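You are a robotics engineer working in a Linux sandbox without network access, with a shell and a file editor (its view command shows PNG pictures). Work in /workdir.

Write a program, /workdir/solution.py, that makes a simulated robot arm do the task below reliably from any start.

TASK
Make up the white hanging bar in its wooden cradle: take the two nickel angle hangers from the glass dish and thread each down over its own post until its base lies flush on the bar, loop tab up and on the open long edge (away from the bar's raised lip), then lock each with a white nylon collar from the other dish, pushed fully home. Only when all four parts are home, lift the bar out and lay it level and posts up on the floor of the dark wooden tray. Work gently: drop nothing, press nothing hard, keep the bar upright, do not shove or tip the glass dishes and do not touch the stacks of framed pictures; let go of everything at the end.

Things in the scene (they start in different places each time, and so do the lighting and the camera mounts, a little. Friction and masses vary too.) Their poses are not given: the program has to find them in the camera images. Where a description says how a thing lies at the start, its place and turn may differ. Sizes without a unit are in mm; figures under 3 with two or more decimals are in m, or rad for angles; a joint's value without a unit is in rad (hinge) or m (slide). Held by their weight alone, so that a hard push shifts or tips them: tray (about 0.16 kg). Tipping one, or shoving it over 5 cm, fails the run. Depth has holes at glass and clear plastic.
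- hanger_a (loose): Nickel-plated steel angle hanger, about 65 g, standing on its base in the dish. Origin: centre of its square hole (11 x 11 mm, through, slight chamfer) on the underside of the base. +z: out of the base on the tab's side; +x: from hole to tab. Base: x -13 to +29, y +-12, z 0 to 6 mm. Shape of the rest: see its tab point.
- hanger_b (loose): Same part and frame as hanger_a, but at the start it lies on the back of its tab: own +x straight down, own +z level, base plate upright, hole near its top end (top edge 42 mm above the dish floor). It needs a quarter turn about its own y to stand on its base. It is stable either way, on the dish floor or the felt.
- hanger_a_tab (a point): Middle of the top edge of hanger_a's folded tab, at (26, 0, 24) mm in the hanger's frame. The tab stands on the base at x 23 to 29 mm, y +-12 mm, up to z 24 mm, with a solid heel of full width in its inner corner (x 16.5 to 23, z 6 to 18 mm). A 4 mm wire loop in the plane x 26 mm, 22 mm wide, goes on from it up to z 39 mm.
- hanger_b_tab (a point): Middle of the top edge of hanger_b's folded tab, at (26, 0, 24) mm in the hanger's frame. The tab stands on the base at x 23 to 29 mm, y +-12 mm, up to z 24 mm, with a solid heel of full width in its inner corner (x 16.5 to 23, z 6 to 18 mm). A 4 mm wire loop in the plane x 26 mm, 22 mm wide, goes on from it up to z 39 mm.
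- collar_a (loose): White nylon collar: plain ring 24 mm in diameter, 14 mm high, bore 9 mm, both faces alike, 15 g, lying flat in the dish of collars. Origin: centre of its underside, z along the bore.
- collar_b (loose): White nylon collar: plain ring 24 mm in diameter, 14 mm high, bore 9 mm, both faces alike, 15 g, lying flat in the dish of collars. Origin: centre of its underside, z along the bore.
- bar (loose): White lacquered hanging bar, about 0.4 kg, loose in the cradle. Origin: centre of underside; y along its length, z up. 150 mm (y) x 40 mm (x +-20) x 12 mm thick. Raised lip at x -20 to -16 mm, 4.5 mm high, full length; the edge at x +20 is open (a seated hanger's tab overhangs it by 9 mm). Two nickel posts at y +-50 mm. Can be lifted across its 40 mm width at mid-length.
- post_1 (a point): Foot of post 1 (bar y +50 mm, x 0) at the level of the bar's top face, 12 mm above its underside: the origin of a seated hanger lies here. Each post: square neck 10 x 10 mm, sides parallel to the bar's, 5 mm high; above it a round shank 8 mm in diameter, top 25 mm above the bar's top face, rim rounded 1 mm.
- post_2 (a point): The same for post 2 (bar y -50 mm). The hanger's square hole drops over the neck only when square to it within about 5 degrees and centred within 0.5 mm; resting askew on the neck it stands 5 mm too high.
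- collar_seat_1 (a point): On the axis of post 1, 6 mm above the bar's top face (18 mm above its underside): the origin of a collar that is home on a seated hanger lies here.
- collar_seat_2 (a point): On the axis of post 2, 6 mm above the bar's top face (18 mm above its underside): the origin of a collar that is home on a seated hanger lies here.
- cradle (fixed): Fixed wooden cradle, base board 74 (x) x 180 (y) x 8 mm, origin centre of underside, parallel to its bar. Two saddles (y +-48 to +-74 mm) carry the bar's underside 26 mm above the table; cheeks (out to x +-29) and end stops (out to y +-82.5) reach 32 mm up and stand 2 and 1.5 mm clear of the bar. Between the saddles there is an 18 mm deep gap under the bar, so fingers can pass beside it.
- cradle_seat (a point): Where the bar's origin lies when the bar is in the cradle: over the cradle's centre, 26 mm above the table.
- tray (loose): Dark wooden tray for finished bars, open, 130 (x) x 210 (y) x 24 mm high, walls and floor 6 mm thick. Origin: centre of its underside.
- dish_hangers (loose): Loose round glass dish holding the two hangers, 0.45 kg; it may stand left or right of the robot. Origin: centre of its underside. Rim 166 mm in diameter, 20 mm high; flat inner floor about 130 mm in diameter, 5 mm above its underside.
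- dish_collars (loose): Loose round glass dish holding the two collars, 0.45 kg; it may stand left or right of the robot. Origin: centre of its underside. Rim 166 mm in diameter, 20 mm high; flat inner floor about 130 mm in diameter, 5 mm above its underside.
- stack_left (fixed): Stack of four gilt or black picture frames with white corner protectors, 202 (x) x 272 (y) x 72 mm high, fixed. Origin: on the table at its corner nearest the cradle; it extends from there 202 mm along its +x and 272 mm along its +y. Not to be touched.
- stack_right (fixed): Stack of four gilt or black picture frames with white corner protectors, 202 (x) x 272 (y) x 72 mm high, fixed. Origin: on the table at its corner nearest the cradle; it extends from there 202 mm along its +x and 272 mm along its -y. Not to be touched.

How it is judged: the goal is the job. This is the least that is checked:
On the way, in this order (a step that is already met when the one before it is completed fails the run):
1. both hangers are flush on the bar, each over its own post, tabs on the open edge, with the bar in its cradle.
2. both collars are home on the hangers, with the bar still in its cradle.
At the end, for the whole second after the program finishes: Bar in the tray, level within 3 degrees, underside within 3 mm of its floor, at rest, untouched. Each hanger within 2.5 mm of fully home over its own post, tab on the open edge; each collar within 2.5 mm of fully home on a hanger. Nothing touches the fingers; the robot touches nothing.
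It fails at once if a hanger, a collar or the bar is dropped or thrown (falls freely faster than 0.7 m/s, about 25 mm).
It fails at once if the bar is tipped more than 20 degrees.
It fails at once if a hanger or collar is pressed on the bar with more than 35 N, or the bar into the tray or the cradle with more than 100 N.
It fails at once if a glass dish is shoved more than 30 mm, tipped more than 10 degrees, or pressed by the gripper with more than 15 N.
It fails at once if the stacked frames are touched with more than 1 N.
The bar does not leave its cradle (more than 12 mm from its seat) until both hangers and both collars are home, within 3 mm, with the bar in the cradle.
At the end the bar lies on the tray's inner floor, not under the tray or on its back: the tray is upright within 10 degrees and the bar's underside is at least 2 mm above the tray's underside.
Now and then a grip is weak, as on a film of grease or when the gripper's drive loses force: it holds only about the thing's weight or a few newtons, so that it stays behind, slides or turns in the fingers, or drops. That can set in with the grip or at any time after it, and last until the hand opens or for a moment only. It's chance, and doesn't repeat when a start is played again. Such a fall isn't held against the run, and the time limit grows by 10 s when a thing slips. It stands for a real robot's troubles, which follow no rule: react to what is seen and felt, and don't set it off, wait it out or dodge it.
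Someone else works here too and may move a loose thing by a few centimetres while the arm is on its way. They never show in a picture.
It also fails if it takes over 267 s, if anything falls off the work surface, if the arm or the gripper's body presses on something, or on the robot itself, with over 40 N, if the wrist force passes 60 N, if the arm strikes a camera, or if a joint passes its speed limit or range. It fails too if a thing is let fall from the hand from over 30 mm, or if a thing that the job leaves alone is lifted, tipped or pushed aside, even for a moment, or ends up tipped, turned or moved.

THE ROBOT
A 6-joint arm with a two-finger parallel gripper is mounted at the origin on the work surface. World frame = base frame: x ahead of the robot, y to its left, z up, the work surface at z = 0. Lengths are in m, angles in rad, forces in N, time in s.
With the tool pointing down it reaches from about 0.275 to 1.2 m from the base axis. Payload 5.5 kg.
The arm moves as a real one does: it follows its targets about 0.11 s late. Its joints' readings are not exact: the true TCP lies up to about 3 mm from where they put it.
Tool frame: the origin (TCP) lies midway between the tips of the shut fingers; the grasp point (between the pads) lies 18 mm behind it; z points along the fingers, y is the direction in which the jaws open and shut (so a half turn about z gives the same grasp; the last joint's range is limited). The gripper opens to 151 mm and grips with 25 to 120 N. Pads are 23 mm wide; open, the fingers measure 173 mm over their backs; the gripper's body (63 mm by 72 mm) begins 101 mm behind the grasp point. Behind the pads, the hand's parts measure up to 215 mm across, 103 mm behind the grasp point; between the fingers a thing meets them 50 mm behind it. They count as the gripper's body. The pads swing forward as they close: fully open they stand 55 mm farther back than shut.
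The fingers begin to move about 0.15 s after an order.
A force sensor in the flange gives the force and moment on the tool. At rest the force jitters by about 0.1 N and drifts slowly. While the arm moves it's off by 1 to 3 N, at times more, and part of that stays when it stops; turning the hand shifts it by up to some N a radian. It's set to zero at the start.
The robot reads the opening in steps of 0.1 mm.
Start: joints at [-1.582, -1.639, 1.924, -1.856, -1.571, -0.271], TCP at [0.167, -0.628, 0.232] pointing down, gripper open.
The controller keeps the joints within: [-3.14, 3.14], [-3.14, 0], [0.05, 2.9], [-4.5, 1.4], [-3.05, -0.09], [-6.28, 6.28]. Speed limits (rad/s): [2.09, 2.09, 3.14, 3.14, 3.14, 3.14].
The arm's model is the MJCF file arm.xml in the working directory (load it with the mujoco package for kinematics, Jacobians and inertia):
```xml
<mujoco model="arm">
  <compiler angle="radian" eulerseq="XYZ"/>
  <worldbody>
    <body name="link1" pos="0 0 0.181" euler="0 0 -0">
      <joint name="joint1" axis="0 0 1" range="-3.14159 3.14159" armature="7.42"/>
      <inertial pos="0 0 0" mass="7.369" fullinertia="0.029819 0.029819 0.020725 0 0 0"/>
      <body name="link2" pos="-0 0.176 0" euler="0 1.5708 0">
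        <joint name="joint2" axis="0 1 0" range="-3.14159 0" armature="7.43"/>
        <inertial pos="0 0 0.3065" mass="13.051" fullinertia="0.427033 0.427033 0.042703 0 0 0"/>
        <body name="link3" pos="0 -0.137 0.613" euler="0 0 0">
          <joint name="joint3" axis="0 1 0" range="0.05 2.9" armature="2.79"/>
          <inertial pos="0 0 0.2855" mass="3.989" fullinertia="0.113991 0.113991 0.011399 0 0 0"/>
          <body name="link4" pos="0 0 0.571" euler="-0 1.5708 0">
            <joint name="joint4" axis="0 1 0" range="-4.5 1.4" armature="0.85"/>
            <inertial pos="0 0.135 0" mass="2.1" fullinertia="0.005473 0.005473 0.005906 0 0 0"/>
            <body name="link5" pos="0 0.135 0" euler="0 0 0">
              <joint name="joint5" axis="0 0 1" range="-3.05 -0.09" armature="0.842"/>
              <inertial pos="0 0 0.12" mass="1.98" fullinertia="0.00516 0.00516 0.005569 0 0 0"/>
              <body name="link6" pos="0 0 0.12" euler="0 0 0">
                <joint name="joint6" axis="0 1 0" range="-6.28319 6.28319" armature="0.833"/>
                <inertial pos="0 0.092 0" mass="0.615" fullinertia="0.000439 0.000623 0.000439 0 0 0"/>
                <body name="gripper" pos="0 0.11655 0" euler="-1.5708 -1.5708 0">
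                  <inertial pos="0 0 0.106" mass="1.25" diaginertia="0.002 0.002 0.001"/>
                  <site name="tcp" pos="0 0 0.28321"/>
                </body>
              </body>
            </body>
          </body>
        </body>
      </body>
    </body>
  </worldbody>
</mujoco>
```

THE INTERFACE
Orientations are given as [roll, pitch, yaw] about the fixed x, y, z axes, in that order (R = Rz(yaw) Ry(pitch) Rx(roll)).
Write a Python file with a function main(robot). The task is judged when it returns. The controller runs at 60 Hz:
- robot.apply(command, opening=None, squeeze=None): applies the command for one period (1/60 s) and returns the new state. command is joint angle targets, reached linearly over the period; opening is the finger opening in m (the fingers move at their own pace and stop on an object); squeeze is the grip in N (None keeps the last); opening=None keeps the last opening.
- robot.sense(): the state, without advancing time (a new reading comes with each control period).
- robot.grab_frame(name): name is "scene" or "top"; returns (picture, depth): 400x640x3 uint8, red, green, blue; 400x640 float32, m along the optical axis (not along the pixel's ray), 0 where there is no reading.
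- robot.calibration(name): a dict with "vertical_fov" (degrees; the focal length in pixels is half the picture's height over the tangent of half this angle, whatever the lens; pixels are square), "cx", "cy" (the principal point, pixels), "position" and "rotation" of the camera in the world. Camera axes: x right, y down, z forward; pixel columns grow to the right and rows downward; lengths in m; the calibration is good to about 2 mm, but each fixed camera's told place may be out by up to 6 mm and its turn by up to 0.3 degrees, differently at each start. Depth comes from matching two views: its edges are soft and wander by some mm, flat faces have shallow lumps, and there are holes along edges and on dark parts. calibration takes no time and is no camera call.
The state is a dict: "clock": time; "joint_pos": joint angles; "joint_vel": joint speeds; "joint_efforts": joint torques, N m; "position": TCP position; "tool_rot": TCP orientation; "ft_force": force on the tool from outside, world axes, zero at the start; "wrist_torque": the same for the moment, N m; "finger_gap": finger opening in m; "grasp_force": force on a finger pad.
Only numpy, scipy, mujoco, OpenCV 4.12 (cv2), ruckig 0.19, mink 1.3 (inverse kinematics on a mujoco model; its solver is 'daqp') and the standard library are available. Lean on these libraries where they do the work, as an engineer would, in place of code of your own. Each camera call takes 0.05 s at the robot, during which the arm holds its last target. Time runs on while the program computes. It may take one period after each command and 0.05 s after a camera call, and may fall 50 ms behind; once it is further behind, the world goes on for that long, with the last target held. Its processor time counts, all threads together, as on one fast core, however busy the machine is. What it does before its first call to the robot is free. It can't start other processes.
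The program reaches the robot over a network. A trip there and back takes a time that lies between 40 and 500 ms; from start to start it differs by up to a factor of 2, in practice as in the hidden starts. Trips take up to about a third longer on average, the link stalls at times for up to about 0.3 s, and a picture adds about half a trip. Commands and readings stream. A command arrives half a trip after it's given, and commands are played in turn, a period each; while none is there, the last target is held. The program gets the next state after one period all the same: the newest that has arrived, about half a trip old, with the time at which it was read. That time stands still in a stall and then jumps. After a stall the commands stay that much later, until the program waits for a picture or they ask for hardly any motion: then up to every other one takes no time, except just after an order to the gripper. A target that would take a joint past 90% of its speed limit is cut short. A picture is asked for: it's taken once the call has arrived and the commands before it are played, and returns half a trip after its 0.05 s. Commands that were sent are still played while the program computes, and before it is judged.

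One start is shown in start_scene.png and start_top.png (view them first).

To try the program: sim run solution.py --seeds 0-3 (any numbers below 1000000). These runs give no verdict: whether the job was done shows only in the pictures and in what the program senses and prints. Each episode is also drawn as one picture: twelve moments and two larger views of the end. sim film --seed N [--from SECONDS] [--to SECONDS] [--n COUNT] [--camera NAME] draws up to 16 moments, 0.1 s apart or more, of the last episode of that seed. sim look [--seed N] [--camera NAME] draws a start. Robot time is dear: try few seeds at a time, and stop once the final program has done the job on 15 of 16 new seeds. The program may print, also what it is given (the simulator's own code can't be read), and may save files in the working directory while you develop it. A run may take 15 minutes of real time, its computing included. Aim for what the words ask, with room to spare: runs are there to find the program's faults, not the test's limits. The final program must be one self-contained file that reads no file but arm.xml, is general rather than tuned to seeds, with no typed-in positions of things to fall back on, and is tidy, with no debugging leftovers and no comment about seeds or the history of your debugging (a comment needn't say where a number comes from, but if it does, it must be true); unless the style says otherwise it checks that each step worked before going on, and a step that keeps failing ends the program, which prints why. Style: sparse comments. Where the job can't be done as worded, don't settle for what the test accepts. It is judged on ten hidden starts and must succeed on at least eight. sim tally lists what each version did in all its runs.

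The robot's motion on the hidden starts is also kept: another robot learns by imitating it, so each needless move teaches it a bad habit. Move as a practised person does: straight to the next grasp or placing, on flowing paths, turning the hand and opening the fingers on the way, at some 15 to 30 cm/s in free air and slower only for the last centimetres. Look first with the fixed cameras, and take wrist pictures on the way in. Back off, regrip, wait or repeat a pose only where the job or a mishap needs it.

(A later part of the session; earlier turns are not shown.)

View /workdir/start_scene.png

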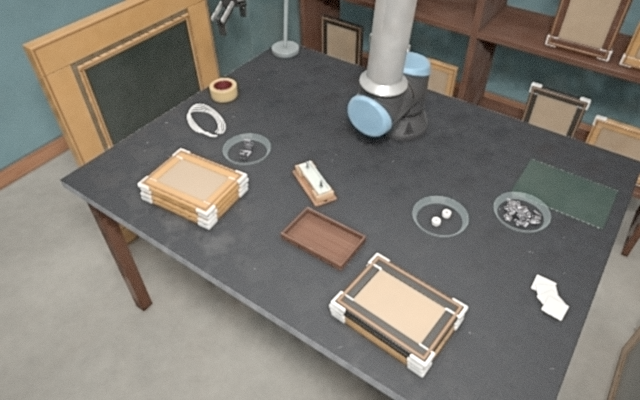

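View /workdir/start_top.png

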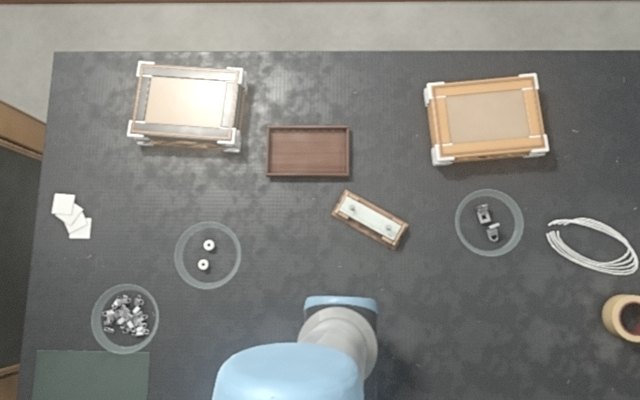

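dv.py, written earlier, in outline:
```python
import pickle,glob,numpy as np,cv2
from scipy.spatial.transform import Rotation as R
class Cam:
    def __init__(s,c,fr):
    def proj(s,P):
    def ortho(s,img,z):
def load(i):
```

```bash
cd /workdir; cat > exp1.py <<'E'
import numpy as np, mujoco, pickle
from scipy.spatial.transform import Rotation as Rot
m=mujoco.MjModel.from_xml_path('arm.xml');d=mujoco.MjData(m)
def rot(p): return Rot.from_euler('xyz',[np.pi,p[4],p[3]]).as_matrix()
def ik(p,q):
    q=q.copy();J=np.zeros((6,6));R=rot(p)
    for i in range(20):
        d.qpos[:]=q;mujoco.mj_kinematics(m,d);mujoco.mj_comPos(m,d)
        e=np.r_[p[:3]-d.site_xpos[0],Rot.from_matrix(R@d.site_xmat[0].reshape(3,3).T).as_rotvec()]
        if abs(e).max()<1e-6:break
        mujoco.mj_jacSite(m,d,J[:3],J[3:],0);q+=np.linalg.solve(J,e)
    return q
def main(r):
    s=r.sense();S=dict(q=s['joint_pos'],p=np.r_[s['position'],s['tool_rot'][2],0],s=s);log=[];pics=[]
    def step(p,**k):
        S['p']=np.array(p,float);S['q']=ik(S['p'],S['q']);s=S['s']=r.apply(S['q'],**k)
        log.append(np.r_[s['clock'],p,s['position'],s['ft_force'],s['wrist_torque'],s['finger_gap'],s['grasp_force']]);return s
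    def go(p,T,**k):
        a=S['p'];n=int(T*60)
        for i in range(1,n+1):
            t=i/n;step(a+(np.array(p)-a)*t**3*(10-15*t+6*t*t),**(k if i==1 else {}))
    def wait(T,**k):go(S['p'],T,**k)
    def pic():
        wait(.3);pics.append(dict(p=S['p'],s=S['s'],**{n:[r.grab_frame(n)] for n in('top','scene')},**{n+'_cal':r.calibration(n) for n in('top','scene')}))
    def touch(v,F):
        wait(.5);f0=S['s']['ft_force'][2]
        while S['s']['ft_force'][2]-f0<F and S['p'][2]>-.006: step(S['p']-[0,0,v/60,0,0])
        wait(1)
    go([.478,-.202,.1,-.5,0],2.5,opening=.045,squeeze=40);pic()
    go([.457,-.034,.09,0,0],1.5);pic()
    go([.457,.066,.08,0,0],1,opening=.024);pic()
    go([.456,.266,.06,0,0],1.5,opening=.045);pic()
    go([.456,.266,.06,1.57,0],1.5);pic()
    go([.45,.42,.06,0,0],1.5,opening=.024);go([.45,.42,.006,0,0],1);touch(.003,2);pic()
    go(S['p']+[.001,0,0,0,0],1);wait(.5);go(S['p']+[-.001,0,0,0,0],1);go(S['p']+[0,.001,0,0,0],1);wait(.5)
    go([.45,.42,.006,0,0],.5);wait(1,opening=0.);touch(.003,2);go([.45,.42,.08,0,0],1)
    pickle.dump((np.array(log),pics),open('data/e1.pkl','wb'))
E
time sim run exp1.py --seeds 0; sim film --seed 0 --camera x
cat > v3.py <<'E'
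from dv import *
L,pics=pickle.load(open('data/e1.pkl','rb'))
rows=[]
for d in pics:
    t,s=[Cam(d[n+'_cal'],d[n]) for n in('top','scene')]
    rows.append(np.hstack([cv2.resize(t.im,(512,320)),crop(s,d['p'][:3]+[0,0,.03],100,80,4)]))
cv2.imwrite('a.png',np.vstack([np.hstack(rows[i:i+2]) for i in(0,2,4)])[...,::-1])
try:
    import matplotlib;print('mpl')
except Exception as e:print(e)
np.set_printoptions(suppress=True,linewidth=200,precision=3)
for l in L[::8]: print('%.2f'%l[0],l[1:4]*1000,(l[6:9]-l[1:4])*1000,l[9:12],l[12:15],l[15]*1000,round(l[16],1))
E
python v3.py 2>&1 | grep -v WARN
```

View /workdir/a.png

```text
seed 0: ran (28.89 s)
  peaks (forces smoothed over 0.04 s; joint_speed as a share of its limit): {'wrist_N': 32.57, 'joint_speed': 0.72}
seed 0 drawn, picture: /workdir/pics/film_17_0.png
1 run
No module named 'matplotlib'
0.00 [ 166.971 -628.202  232.009] [-0.001 -0.001  0.   ] [0. 0. 0.] [-0.    -0.001  0.   ] 150.792 0.0
0.12 [ 167.583 -627.364  231.749] [-0.603 -0.835  0.263] [ 0.034 -0.143  0.058] [ 0.001 -0.003 -0.002] 150.792 0.0
0.25 [ 170.763 -623.006  230.4  ] [-3.403 -4.698  1.465] [-0.536 -0.637 -0.121] [-0.054  0.044 -0.003] 144.57 0.0
0.38 [ 178.01  -613.076  227.324] [ -8.414 -11.539   3.563] [-0.294  0.359  0.046] [ 0.098 -0.064  0.001] 126.88 0.0
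0.53 [ 190.122 -596.48   222.183] [-16.178 -22.223   6.879] [-1.323 -0.994 -0.779] [-0.151  0.122 -0.004] 101.62599999999999 0.0
0.66 [ 207.292 -572.951  214.896] [-23.926 -32.861  10.144] [-1.695 -0.46   0.167] [-0.136  0.125  0.004] 76.49399999999999 0.0
0.78 [ 229.207 -542.92   205.594] [-32.376 -44.549  13.794] [-2.714 -0.027  0.299] [-0.107  0.142  0.002] 56.486000000000004 0.0
0.93 [ 255.144 -507.379  194.586] [-37.771 -52.073  16.141] [-1.811 -0.942 -0.942] [-0.115  0.115 -0.006] 45.018 0.0
1.06 [ 284.065 -467.749  182.311] [-42.758 -59.063  18.32 ] [-2.644  0.149  0.121] [-0.09   0.137  0.01 ] 45.018 0.0
1.19 [ 314.713 -425.752  169.303] [-45.927 -63.545  19.706] [-2.489 -0.293 -0.275] [-0.055  0.128  0.013] 45.018 0.0
1.32 [ 345.713 -383.273  156.146] [-47.059 -65.207  20.209] [-4.245 -0.391 -0.124] [-0.051  0.129  0.006] 45.018 0.0
1.45 [ 375.664 -342.231  143.434] [-48.031 -66.585  20.616] [-4.013 -1.354 -0.613] [-0.011  0.133  0.02 ] 45.018 0.0
1.58 [ 403.239 -304.446  131.731] [-44.979 -62.374  19.291] [-3.806  0.795  0.04 ] [0.031 0.101 0.02 ] 45.018 0.0
1.73 [ 427.277 -271.505  121.528] [-38.301 -53.101  16.411] [-4.478  0.787 -0.933] [0.054 0.115 0.023] 45.018 0.0
1.86 [ 446.887 -244.634  113.205] [-32.017 -44.337  13.678] [-4.464 -1.005 -0.6  ] [0.079 0.111 0.032] 45.018 0.0
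1.99 [ 461.538 -224.558  106.987] [-24.765 -34.177  10.55 ] [-5.362 -0.03  -0.597] [0.069 0.123 0.028] 45.018 0.0
2.12 [ 471.157 -211.377  102.904] [-17.153 -23.57    7.273] [-6.641 -0.303 -0.956] [0.074 0.125 0.04 ] 45.018 0.0
2.26 [ 476.229 -204.426  100.751] [ -9.991 -13.626   4.193] [-6.159 -0.436  0.005] [0.066 0.147 0.045] 45.018 0.0
2.39 [ 477.89  -202.15   100.046] [-4.213 -5.667  1.768] [-6.667 -1.064 -1.177] [0.047 0.165 0.048] 45.018 0.0
2.52 [ 478. -202.  100.] [-0.926 -1.152  0.338] [-6.589 -1.507 -0.313] [0.002 0.168 0.035] 45.018 0.0
2.66 [ 478. -202.  100.] [-0.075 -0.047  0.006] [-6.216 -1.434 -0.182] [-0.051  0.191  0.048] 45.018 0.0
3.05 [ 478.    -201.998  100.   ] [ 0.003 -0.003  0.001] [-6.268 -1.649 -0.458] [-0.072  0.208  0.037] 45.018 0.0
3.17 [ 477.82  -200.562   99.914] [ 0.182 -1.433  0.086] [-6.414 -1.666 -0.502] [-0.071  0.211  0.041] 45.018 0.0
3.32 [ 476.955 -193.643   99.503] [ 0.929 -7.307  0.447] [-6.526 -2.441 -0.238] [-0.138  0.214  0.037] 45.018 0.0
3.45 [ 475.166 -179.328   98.65 ] [  2.061 -16.291   0.983] [-7.267 -2.303  0.467] [-0.188  0.221  0.038] 45.018 0.0
3.58 [ 472.506 -158.051   97.384] [  3.372 -26.585   1.606] [-6.945 -2.751 -0.588] [-0.187  0.217  0.045] 45.018 0.0
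3.72 [ 469.241 -131.926   95.829] [  4.14  -32.391   1.958] [-7.461 -3.145 -0.937] [-0.199  0.222  0.041] 45.018 0.0
3.85 [ 465.759 -104.074   94.171] [  4.536 -35.382   2.128] [-7.457 -3.35   0.269] [-0.157  0.257  0.048] 45.018 0.0
3.98 [462.494 -77.949  92.616] [  4.383 -34.023   2.053] [-8.926 -2.573  0.638] [-0.075  0.283  0.063] 45.018 0.0
4.12 [459.834 -56.672  91.35 ] [  3.677 -28.569   1.716] [-7.805 -4.313 -0.241] [-0.066  0.279  0.053] 45.018 0.0
4.25 [458.045 -42.357  90.497] [  2.583 -20.148   1.202] [-8.262 -4.032  0.297] [-0.026  0.279  0.06 ] 45.018 0.0
4.38 [457.18  -35.438  90.086] [  1.45  -11.538   0.678] [-9.661 -3.065 -0.178] [-0.022  0.319  0.077] 45.018 0.0
4.52 [457.    -34.002  90.   ] [ 0.374 -3.167  0.176] [-9.419 -4.262 -0.237] [-0.064  0.317  0.071] 45.018 0.0
4.64 [457. -34.  90.] [ 0.027 -0.339  0.017] [-9.498 -4.662 -0.321] [-0.115  0.325  0.084] 45.018 0.0
4.78 [457. -34.  90.] [0.    0.007 0.003] [-9.723 -4.645 -0.491] [-0.162  0.322  0.081] 45.018 0.0
5.17 [457.    -33.491  89.949] [ 0.001 -0.508  0.051] [-9.794 -4.752 -0.298] [-0.166  0.318  0.078] 45.018 0.0
5.31 [457.    -26.848  89.285] [ 0.018 -6.756  0.687] [-9.227 -5.307 -0.909] [-0.252  0.298  0.081] 43.554 0.0
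5.44 [457.    -10.483  87.648] [  0.067 -18.005   1.829] [-9.529 -6.41   0.235] [-0.371  0.302  0.065] 24.522 0.0
5.58 [457.     12.877  85.312] [  0.118 -27.178   2.749] [-9.35  -5.444 -0.019] [-0.319  0.29   0.08 ] 24.034 0.0
5.71 [457.     37.094  82.891] [  0.14  -29.522   2.974] [-8.235 -5.924  0.329] [-0.215  0.275  0.075] 24.034 0.0
5.84 [457.     55.648  81.035] [  0.094 -23.933   2.37 ] [-8.25  -4.768 -0.49 ] [-0.077  0.28   0.073] 24.034 0.0
5.97 [457.     64.677  80.132] [  0.015 -13.045   1.288] [-9.075 -3.888  0.523] [0.013 0.294 0.079] 24.034 0.0
6.11 [457.  66.  80.] [-0.043 -3.168  0.321] [-9.313 -3.338 -0.591] [0.009 0.3   0.08 ] 24.034 0.0
6.24 [457.  66.  80.] [-0.041 -0.192  0.007] [-9.124 -4.521 -0.703] [-0.137  0.287  0.075] 24.034 0.0
6.38 [457.  66.  80.] [-0.008  0.013 -0.004] [-8.596 -4.634 -0.802] [-0.169  0.278  0.079] 24.034 0.0
6.77 [456.996  66.835  79.917] [ 0.006 -0.832  0.084] [-8.845 -4.895 -0.461] [-0.167  0.283  0.067] 24.034 0.0
6.90 [456.965  73.099  79.29 ] [ 0.047 -6.471  0.652] [-9.268 -5.227  0.604] [-0.243  0.282  0.073] 30.378 0.0
7.03 [456.891  87.892  77.811] [  0.139 -16.726   1.696] [-8.841 -6.496 -0.683] [-0.343  0.297  0.071] 44.896 0.0
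7.17 [456.773 111.321  75.468] [  0.239 -27.924   2.795] [-8.879 -4.731  0.961] [-0.311  0.287  0.077] 45.018 0.0
7.30 [456.624 141.295  72.471] [  0.349 -36.911   3.727] [-9.182 -6.329 -0.678] [-0.336  0.296  0.077] 45.018 0.0
7.43 [456.458 174.322  69.168] [  0.418 -41.763   4.222] [-8.989 -5.192 -0.259] [-0.275  0.272  0.075] 45.018 0.0
7.57 [456.298 206.315  65.968] [  0.432 -41.497   4.207] [-8.961 -4.476 -0.809] [-0.175  0.282  0.082] 45.018 0.0
7.69 [456.163 233.384  63.262] [  0.38  -38.117   3.864] [-9.521 -3.909 -0.032] [-0.104  0.279  0.083] 45.018 0.0
7.83 [456.067 252.638  61.336] [  0.247 -26.832   2.719] [-9.046 -3.329  0.161] [-0.021  0.283  0.077] 45.018 0.0
7.97 [456.015 262.985  60.301] [  0.111 -15.611   1.572] [-9.509 -4.033  0.004] [-0.015  0.297  0.076] 45.018 0.0
8.10 [456.    265.93   60.007] [ 0.013 -5.655  0.575] [-8.83  -3.254 -0.083] [-0.01   0.282  0.069] 45.018 0.0
8.23 [456. 266.  60.] [-0.03  -0.746  0.064] [-9.551 -4.521  0.269] [-0.086  0.307  0.077] 45.018 0.0
8.36 [456. 266.  60.] [-0.019 -0.027 -0.009] [-9.712 -5.245  0.318] [-0.163  0.31   0.079] 45.018 0.0
8.76 [456. 266.  60.] [0.004 0.002 0.002] [-9.682 -4.888  0.399] [-0.167  0.306  0.076] 45.018 0.0
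8.89 [456. 266.  60.] [0.002 0.001 0.   ] [-9.854 -5.019  0.422] [-0.157  0.306  0.081] 45.018 0.0
9.03 [456. 266.  60.] [0.003 0.004 0.002] [-10.105  -5.663   0.143] [-0.2    0.313  0.073] 45.018 0.0
9.16 [456. 266.  60.] [0.003 0.004 0.002] [-9.101 -4.989 -0.083] [-0.172  0.299  0.076] 45.018 0.0
9.29 [456. 266.  60.] [0.002 0.002 0.001] [-8.85  -6.841 -0.968] [-0.24   0.286  0.08 ] 45.018 0.0
9.43 [456. 266.  60.] [ 0.001  0.001 -0.   ] [-10.585  -8.075   0.474] [-0.292  0.342  0.105] 45.018 0.0
9.56 [456. 266.  60.] [0.    0.001 0.   ] [ -9.847 -10.142  -0.46 ] [-0.35   0.334  0.164] 45.018 0.0
9.68 [456. 266.  60.] [-0.002  0.    -0.003] [ -8.904 -11.791  -0.346] [-0.407  0.282  0.127] 45.018 0.0
9.82 [456. 266.  60.] [-0.    -0.    -0.001] [ -7.901 -13.065  -0.343] [-0.443  0.263  0.151] 45.018 0.0
9.96 [456. 266.  60.] [ 0.002 -0.001  0.   ] [ -7.986 -15.133  -0.712] [-0.52   0.227  0.177] 45.018 0.0
10.09 [456. 266.  60.] [0.001 0.    0.   ] [ -5.865 -14.657   0.314] [-0.501  0.181  0.163] 45.018 0.0
10.22 [456. 266.  60.] [ 0. -0. -0.] [ -6.092 -15.969  -0.703] [-0.557  0.154  0.167] 45.018 0.0
10.36 [456. 266.  60.] [-0.001 -0.001 -0.003] [ -5.322 -16.307   0.094] [-0.549  0.154  0.172] 45.018 0.0
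10.49 [456. 266.  60.] [ 0.     0.001 -0.001] [ -5.439 -15.814  -0.345] [-0.532  0.16   0.16 ] 45.018 0.0
10.89 [455.975 266.643  60.   ] [ 0.027 -0.642  0.001] [ -5.375 -15.71    0.137] [-0.538  0.154  0.162] 45.018 0.0
11.03 [455.787 271.466  60.   ] [ 0.197 -4.98   0.   ] [ -5.244 -16.186  -0.358] [-0.6    0.146  0.167] 39.894 0.0
11.16 [455.343 282.857  60.   ] [  0.49  -12.556  -0.007] [ -6.438 -15.003  -1.313] [-0.527  0.169  0.156] 24.034 0.0
11.29 [454.64  300.898  60.   ] [  0.85  -21.446  -0.031] [ -7.223 -16.434  -0.41 ] [-0.649  0.201  0.171] 24.034 0.0
11.43 [453.741 323.977  60.   ] [  1.169 -28.42    0.008] [ -7.052 -16.243  -2.146] [-0.594  0.211  0.162] 24.034 0.0
11.56 [452.75  349.408  60.   ] [  1.352 -32.16    0.035] [ -9.278 -13.51    0.045] [-0.495  0.27   0.153] 24.034 0.0
11.69 [451.791 374.043  60.   ] [  1.364 -31.954   0.047] [ -9.864 -12.354   0.92 ] [-0.38   0.3    0.136] 24.034 0.0
11.82 [450.978 394.886  60.   ] [  1.255 -29.341   0.049] [-10.842  -9.448  -0.02 ] [-0.258  0.316  0.127] 24.034 0.0
11.96 [450.401 409.711  60.   ] [  0.887 -20.643   0.037] [-8.973 -6.871 -1.094] [-0.149  0.312  0.1  ] 24.034 0.0
12.09 [450.09  417.679  60.   ] [  0.528 -11.995   0.094] [-9.087 -4.982 -0.246] [-0.08   0.32   0.074] 24.034 0.0
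12.22 [450.002 419.946  60.   ] [ 0.187 -4.338  0.015] [-9.528 -4.131  0.137] [-0.045  0.299  0.08 ] 24.034 0.0
12.36 [450.    420.     59.725] [ 0.023 -0.567  0.27 ] [-9.342 -3.946 -0.017] [-0.082  0.307  0.087] 24.034 0.0
12.48 [450.    420.     56.138] [ 0.016 -0.006  3.697] [-9.116 -4.482  0.315] [-0.15   0.29   0.078] 24.034 0.0
12.62 [450.    420.     47.301] [0.12  0.074 9.865] [-9.378 -4.363 -0.035] [-0.154  0.298  0.073] 24.034 0.0
12.76 [450.    420.     34.686] [ 0.183  0.108 15.396] [-9.247 -3.915  1.005] [-0.129  0.279  0.081] 24.034 0.0
12.89 [450.    420.     21.609] [ 0.132  0.077 16.822] [-9.557 -4.863  0.13 ] [-0.156  0.282  0.077] 24.034 0.0
13.03 [450.   420.    11.59] [ 0.02   0.012 13.692] [-9.252 -5.238 -0.161] [-0.151  0.293  0.082] 24.034 0.0
13.15 [450.    420.      6.714] [-0.093 -0.055  8.074] [-8.575 -4.521 -0.74 ] [-0.141  0.276  0.075] 24.034 0.0
13.29 [450. 420.   6.] [-0.163 -0.093  1.813] [-9.516 -5.125 -0.869] [-0.18   0.292  0.081] 24.034 0.0
13.42 [450. 420.   6.] [-0.113 -0.065  0.08 ] [-10.209  -4.255   0.066] [-0.145  0.325  0.087] 24.034 0.0
13.56 [450. 420.   6.] [-0.016 -0.008 -0.018] [-10.368  -4.358   0.275] [-0.14   0.327  0.085] 24.034 0.0
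13.69 [450. 420.   6.] [-0.001  0.002 -0.002] [-10.042  -4.099   0.378] [-0.148  0.314  0.089] 24.034 0.0
13.82 [450.   420.     5.85] [ 0.004 -0.     0.151] [-10.189  -4.297   0.281] [-0.141  0.319  0.084] 24.034 0.0
13.96 [450.   420.     5.45] [0.011 0.009 0.457] [-10.769  -4.291   0.58 ] [-0.134  0.336  0.089] 24.034 0.0
14.09 [450.   420.     5.05] [0.004 0.003 0.49 ] [-10.322  -4.196   0.05 ] [-0.134  0.328  0.086] 24.034 0.0
14.22 [450.   420.     4.65] [0.005 0.001 0.491] [-10.125  -3.892   0.237] [-0.127  0.319  0.088] 24.034 0.0
14.36 [450.   420.     4.25] [0.    0.001 0.488] [-10.128  -4.33    0.022] [-0.145  0.31   0.084] 24.034 0.0
14.48 [450.   420.     3.85] [0.003 0.002 0.514] [-9.913 -4.485  0.268] [-0.148  0.309  0.083] 24.034 0.0
14.62 [450.   420.     3.45] [0.001 0.003 0.49 ] [-9.862 -4.867 -0.145] [-0.159  0.309  0.085] 24.034 0.0
14.76 [450.   420.     3.05] [0.001 0.001 0.505] [-9.652 -4.572 -0.326] [-0.149  0.309  0.076] 24.034 0.0
14.88 [450.   420.     2.65] [0.002 0.001 0.539] [-9.627 -4.746 -0.245] [-0.157  0.29   0.073] 24.034 0.0
15.03 [450.   420.     2.25] [0.    0.002 0.514] [-9.615 -4.575 -0.064] [-0.149  0.297  0.076] 24.034 0.0
15.16 [450.   420.     1.85] [0.002 0.002 0.514] [-9.888 -4.632 -0.063] [-0.153  0.305  0.078] 24.034 0.0
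15.29 [450.   420.     1.45] [0.003 0.003 0.516] [-9.639 -4.507  0.165] [-0.163  0.3    0.071] 24.034 0.0
15.43 [450.   420.     1.05] [0.002 0.003 0.516] [-9.365 -4.879  0.148] [-0.159  0.295  0.071] 24.034 0.0
15.55 [450.   420.     0.65] [0.001 0.003 0.538] [-9.781 -5.243 -0.335] [-0.165  0.307  0.08 ] 24.034 0.0
15.68 [450.   420.     0.25] [-0.     0.002  0.54 ] [-8.717 -4.633 -0.151] [-0.158  0.274  0.074] 24.034 0.0
15.82 [450.   420.    -0.15] [0.016 0.004 0.527] [-9.87  -4.859  1.684] [-0.31   0.535  0.079] 24.034 1.1
15.96 [450.  420.   -0.2] [0.082 0.055 0.411] [-14.712  -7.101  12.322] [-1.324  2.434  0.08 ] 24.034 6.3
16.08 [450.  420.   -0.2] [0.101 0.073 0.39 ] [-15.554  -7.854  13.704] [-1.551  2.774  0.072] 24.034 7.0
16.23 [450.  420.   -0.2] [0.101 0.073 0.393] [-15.407  -7.532  13.562] [-1.54   2.747  0.081] 24.034 6.9
16.36 [450.  420.   -0.2] [0.102 0.075 0.395] [-15.371  -7.422  13.714] [-1.531  2.745  0.069] 24.034 6.9
16.49 [450.  420.   -0.2] [0.098 0.072 0.392] [-15.46   -7.696  13.67 ] [-1.534  2.755  0.072] 24.034 6.9
16.62 [450.  420.   -0.2] [0.103 0.076 0.395] [-15.473  -7.553  13.633] [-1.542  2.756  0.08 ] 24.034 6.9
16.75 [450.  420.   -0.2] [0.102 0.073 0.394] [-15.647  -7.339  13.618] [-1.534  2.754  0.079] 24.034 6.9
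16.89 [450.  420.   -0.2] [0.1   0.075 0.394] [-15.419  -7.671  13.545] [-1.534  2.756  0.079] 24.034 6.9
17.02 [450.  420.   -0.2] [0.101 0.076 0.394] [-15.585  -7.658  13.564] [-1.538  2.754  0.074] 24.034 6.9
17.42 [450.  420.   -0.2] [0.101 0.073 0.393] [-15.545  -7.655  13.421] [-1.536  2.759  0.074] 24.034 6.9
17.55 [450.027 420.     -0.2  ] [0.075 0.074 0.393] [-15.361  -7.555  13.491] [-1.543  2.749  0.066] 24.034 6.9
17.68 [450.142 420.     -0.2  ] [-0.027  0.068  0.391] [-16.022  -7.579  13.867] [-1.568  2.855  0.076] 24.034 7.1
17.82 [450.347 420.     -0.2  ] [-0.175  0.046  0.381] [-17.008  -8.001  15.176] [-1.694  3.255  0.084] 24.034 7.6
17.95 [450.593 420.     -0.2  ] [-0.353  0.033  0.364] [-18.578  -8.362  17.094] [-1.924  3.946  0.08 ] 24.034 8.7
18.07 [450.814 420.     -0.2  ] [-0.515  0.036  0.341] [-20.527  -8.805  19.843] [-2.081  4.851  0.063] 24.034 9.9
18.22 [450.954 420.     -0.2  ] [-0.589  0.041  0.319] [-23.068  -9.405  22.414] [-2.255  5.843  0.069] 24.034 11.3
18.35 [450.999 420.     -0.2  ] [-0.602  0.043  0.307] [-24.442  -9.742  23.681] [-2.366  6.369  0.067] 24.034 12.0
18.48 [451.  420.   -0.2] [-0.59   0.044  0.302] [-24.938  -9.905  24.24 ] [-2.385  6.532  0.058] 24.034 12.2
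18.61 [451.  420.   -0.2] [-0.587  0.044  0.304] [-25.067 -10.078  24.436] [-2.395  6.539  0.067] 24.034 12.2
18.74 [451.  420.   -0.2] [-0.588  0.042  0.303] [-24.905  -9.904  24.374] [-2.4    6.548  0.072] 24.034 12.2
18.88 [451.  420.   -0.2] [-0.59   0.043  0.302] [-24.962  -9.945  24.236] [-2.395  6.542  0.065] 24.034 12.2
19.02 [450.987 420.     -0.2  ] [-0.576  0.043  0.302] [-24.821 -10.015  24.301] [-2.399  6.541  0.062] 24.034 12.2
19.15 [450.896 420.     -0.2  ] [-0.494  0.046  0.303] [-24.422  -9.813  24.122] [-2.39   6.48   0.063] 24.034 12.2
19.28 [450.711 420.     -0.2  ] [-0.351  0.065  0.311] [-24.089  -9.503  23.228] [-2.273  6.157  0.071] 24.034 11.7
19.42 [450.469 420.     -0.2  ] [-0.184  0.085  0.322] [-22.308  -9.069  21.387] [-2.041  5.515  0.061] 24.034 10.7
19.55 [450.235 420.     -0.2  ] [-0.009  0.082  0.346] [-19.907  -8.5    18.315] [-1.848  4.563  0.072] 24.034 9.4
19.68 [450.072 420.     -0.2  ] [0.093 0.078 0.368] [-17.531  -7.843  16.242] [-1.687  3.641  0.059] 24.034 8.1
19.81 [450.005 420.     -0.2  ] [0.118 0.074 0.384] [-15.611  -7.599  14.438] [-1.579  3.012  0.062] 24.034 7.3
19.95 [450.    420.001  -0.2  ] [0.105 0.073 0.393] [-15.373  -7.596  13.858] [-1.524  2.742  0.072] 24.034 6.9
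20.08 [450.    420.046  -0.2  ] [0.104 0.029 0.393] [-15.383  -7.469  13.792] [-1.528  2.72   0.067] 24.034 6.9
20.22 [450.    420.186  -0.2  ] [ 0.104 -0.094  0.393] [-15.313  -7.907  14.123] [-1.678  2.749  0.067] 24.034 7.0
20.35 [450.    420.407  -0.2  ] [ 0.106 -0.265  0.388] [-15.432  -9.076  14.802] [-2.138  2.842  0.069] 24.034 7.4
20.48 [450.    420.653  -0.2  ] [ 0.106 -0.44   0.378] [-15.489 -10.851  16.076] [-2.807  2.968  0.077] 24.034 8.0
20.62 [450.    420.858  -0.2  ] [ 0.107 -0.552  0.366] [-15.88  -12.932  17.388] [-3.664  3.135  0.075] 24.034 8.8
20.74 [450.    420.973  -0.2  ] [ 0.108 -0.594  0.355] [-16.348 -14.654  18.496] [-4.319  3.254  0.076] 24.034 9.4
20.88 [450.  421.   -0.2] [ 0.111 -0.572  0.351] [-16.551 -15.722  19.557] [-4.728  3.343  0.084] 24.034 9.7
21.02 [450.  421.   -0.2] [ 0.111 -0.563  0.351] [-16.763 -15.781  19.732] [-4.835  3.367  0.074] 24.034 9.8
21.14 [450.  421.   -0.2] [ 0.112 -0.564  0.349] [-16.724 -15.879  19.751] [-4.836  3.365  0.079] 24.034 9.8
21.27 [450.  421.   -0.2] [ 0.112 -0.561  0.351] [-16.53  -15.761  19.721] [-4.838  3.371  0.079] 24.034 9.8
21.42 [450.    421.     -0.198] [ 0.112 -0.561  0.348] [-16.714 -15.784  19.557] [-4.837  3.373  0.082] 24.034 9.8
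21.55 [450.    420.837   0.811] [ 0.111 -0.4   -0.656] [-16.712 -15.521  19.176] [-4.797  3.307  0.075] 24.034 9.6
21.68 [450.    420.376   3.666] [ 0.096  0.347 -3.049] [-8.746 -3.671 -0.8  ] [-0.074  0.272  0.07 ] 24.034 0.0
21.82 [450.    420.035   5.78 ] [-0.026  0.446 -2.96 ] [-8.381 -3.657 -0.147] [-0.122  0.266  0.075] 24.034 0.0
21.95 [450. 420.   6.] [ 0.044  0.146 -0.721] [-9.401 -4.266 -0.086] [-0.149  0.293  0.078] 24.034 0.0
22.08 [450. 420.   6.] [ 0.056  0.042 -0.003] [-9.537 -4.169 -0.065] [-0.145  0.299  0.087] 24.034 0.0
22.15 [450. 420.   6.] [0.021 0.015 0.011] [-9.738 -3.999 -0.506] [-0.138  0.298  0.081] 18.91 0.0
22.35 [450. 420.   6.] [0.005 0.003 0.004] [-9.482 -3.824 -0.493] [-0.14   0.297  0.082] 0.0 0.0
22.48 [450. 420.   6.] [0.003 0.003 0.001] [-9.45  -4.298 -0.301] [-0.138  0.299  0.084] 0.0 0.0
22.62 [450. 420.   6.] [0.003 0.003 0.001] [-9.424 -4.08  -0.373] [-0.135  0.297  0.085] 0.0 0.0
22.75 [450. 420.   6.] [0.002 0.002 0.   ] [-9.354 -3.98  -0.535] [-0.135  0.301  0.079] 0.0 0.0
22.88 [450. 420.   6.] [0.002 0.003 0.001] [-9.49  -4.07  -0.518] [-0.139  0.298  0.081] 0.0 0.0
23.02 [450. 420.   6.] [0.003 0.    0.001] [-9.447 -4.089 -0.185] [-0.145  0.288  0.074] 0.0 0.0
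23.15 [450. 420.   6.] [-0.001  0.004 -0.001] [-9.43  -4.    -0.508] [-0.141  0.295  0.082] 0.0 0.0
23.28 [450. 420.   6.] [0.005 0.002 0.001] [-9.513 -4.19  -0.294] [-0.131  0.295  0.082] -0.0 0.0
23.42 [450.   420.     5.95] [0.004 0.003 0.052] [-9.635 -4.013 -0.407] [-0.146  0.296  0.081] 0.0 0.0
23.55 [450.   420.     5.55] [0.014 0.006 0.42 ] [-9.38  -4.056 -0.162] [-0.139  0.289  0.08 ] 0.0 0.0
23.68 [450.   420.     5.15] [0.008 0.007 0.493] [-9.879 -4.373  0.04 ] [-0.15   0.305  0.073] 0.0 0.0
23.81 [450.   420.     4.75] [0.001 0.004 0.52 ] [-9.558 -4.477 -0.332] [-0.159  0.287  0.078] 0.0 0.0
23.95 [450.   420.     4.35] [-0.001 -0.     0.528] [-9.265 -4.379 -0.631] [-0.149  0.297  0.086] 0.0 0.0
24.06 [450.   420.     3.95] [0.005 0.006 0.638] [-9.338 -4.553 -1.081] [-0.162  0.282  0.079] -0.0 0.0
24.06 [450.   420.     3.55] [0.005 0.006 1.038] [-9.338 -4.553 -1.081] [-0.162  0.282  0.079] -0.0 0.0
24.34 [450.   420.     3.15] [-0.004  0.001  0.902] [-8.949 -5.002 -0.513] [-0.156  0.28   0.068] 0.0 0.0
24.48 [450.   420.     2.75] [0.014 0.009 1.153] [-9.095 -4.563 -0.88 ] [-0.157  0.285  0.085] 0.0 0.0
24.62 [450.   420.     2.35] [0.003 0.004 1.166] [-9.125 -3.956 -0.367] [-0.14   0.285  0.071] -0.0 0.0
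24.75 [450.   420.     1.95] [0.005 0.002 1.167] [-9.91  -4.172 -0.287] [-0.148  0.3    0.089] 0.0 0.0
24.88 [450.   420.     1.55] [0.003 0.003 1.165] [-9.652 -4.019 -0.073] [-0.138  0.31   0.092] 0.0 0.0
25.02 [450.   420.     1.15] [0.001 0.001 1.163] [-9.501 -4.183 -0.116] [-0.151  0.288  0.073] 0.0 0.0
25.15 [450.   420.     0.75] [0.001 0.002 1.164] [-9.354 -4.322 -0.596] [-0.149  0.289  0.074] 0.0 0.0
25.28 [450.   420.     0.35] [0.004 0.003 1.166] [-9.553 -4.633 -0.198] [-0.157  0.304  0.077] 0.0 0.0
25.42 [450.   420.     0.15] [0.052 0.047 1.097] [-12.734  -5.881   8.069] [-0.819  1.704  0.086] 0.0 4.2
25.55 [450.   420.     0.15] [0.115 0.111 0.966] [-17.475  -8.615  17.93 ] [-1.74   3.477  0.099] 0.0 9.0
25.68 [450.   420.     0.15] [0.168 0.173 0.84 ] [-21.855 -10.533  27.582] [-2.668  5.277  0.097] 0.0 13.9
25.78 [450.   420.     0.15] [0.186 0.192 0.822] [-22.343 -10.957  29.336] [-2.858  5.576  0.089] 0.0 14.6
25.78 [450.   420.     0.15] [0.186 0.192 0.822] [-22.343 -10.957  29.336] [-2.858  5.576  0.089] 0.0 14.6
26.08 [450.   420.     0.15] [0.186 0.196 0.827] [-22.605 -11.093  29.016] [-2.858  5.544  0.088] 0.0 14.5
26.22 [450.   420.     0.15] [0.188 0.193 0.826] [-22.649 -11.116  28.994] [-2.873  5.556  0.093] 0.0 14.5
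26.35 [450.   420.     0.15] [0.186 0.192 0.824] [-22.389 -11.166  29.119] [-2.856  5.549  0.086] 0.0 14.5
26.48 [450.    420.      1.684] [ 0.186  0.195 -0.706] [-22.37  -11.126  28.844] [-2.838  5.501  0.095] 0.0 14.3
26.62 [450.    420.      9.881] [-0.002  0.032 -8.398] [-9.702 -4.51  -1.21 ] [-0.141  0.303  0.082] 0.0 0.0
26.75 [450.    420.     25.498] [ -0.215  -0.12  -18.335] [-8.824 -5.32  -1.687] [-0.178  0.262  0.072] 0.0 0.0
26.88 [450.    420.     45.051] [ -0.184  -0.108 -24.373] [-10.237  -4.43   -1.282] [-0.163  0.31   0.08 ] 0.0 0.0
26.92 [450.    420.     63.241] [ -0.154  -0.09  -38.213] [-9.321 -4.131 -1.651] [-0.164  0.287  0.079] 0.0 0.0
27.15 [450.    420.     75.375] [  0.439   0.249 -27.973] [-8.845 -4.657 -0.202] [-0.159  0.286  0.068] -0.0 0.0
27.28 [450.    420.     79.786] [ -0.443  -0.248 -27.965] [-8.367 -4.375 -3.084] [-0.174  0.299  0.065] 0.0 0.0

real	0m19.669s
user	0m0.016s
sys	0m0.008s
refused: cameras: scene, top
```

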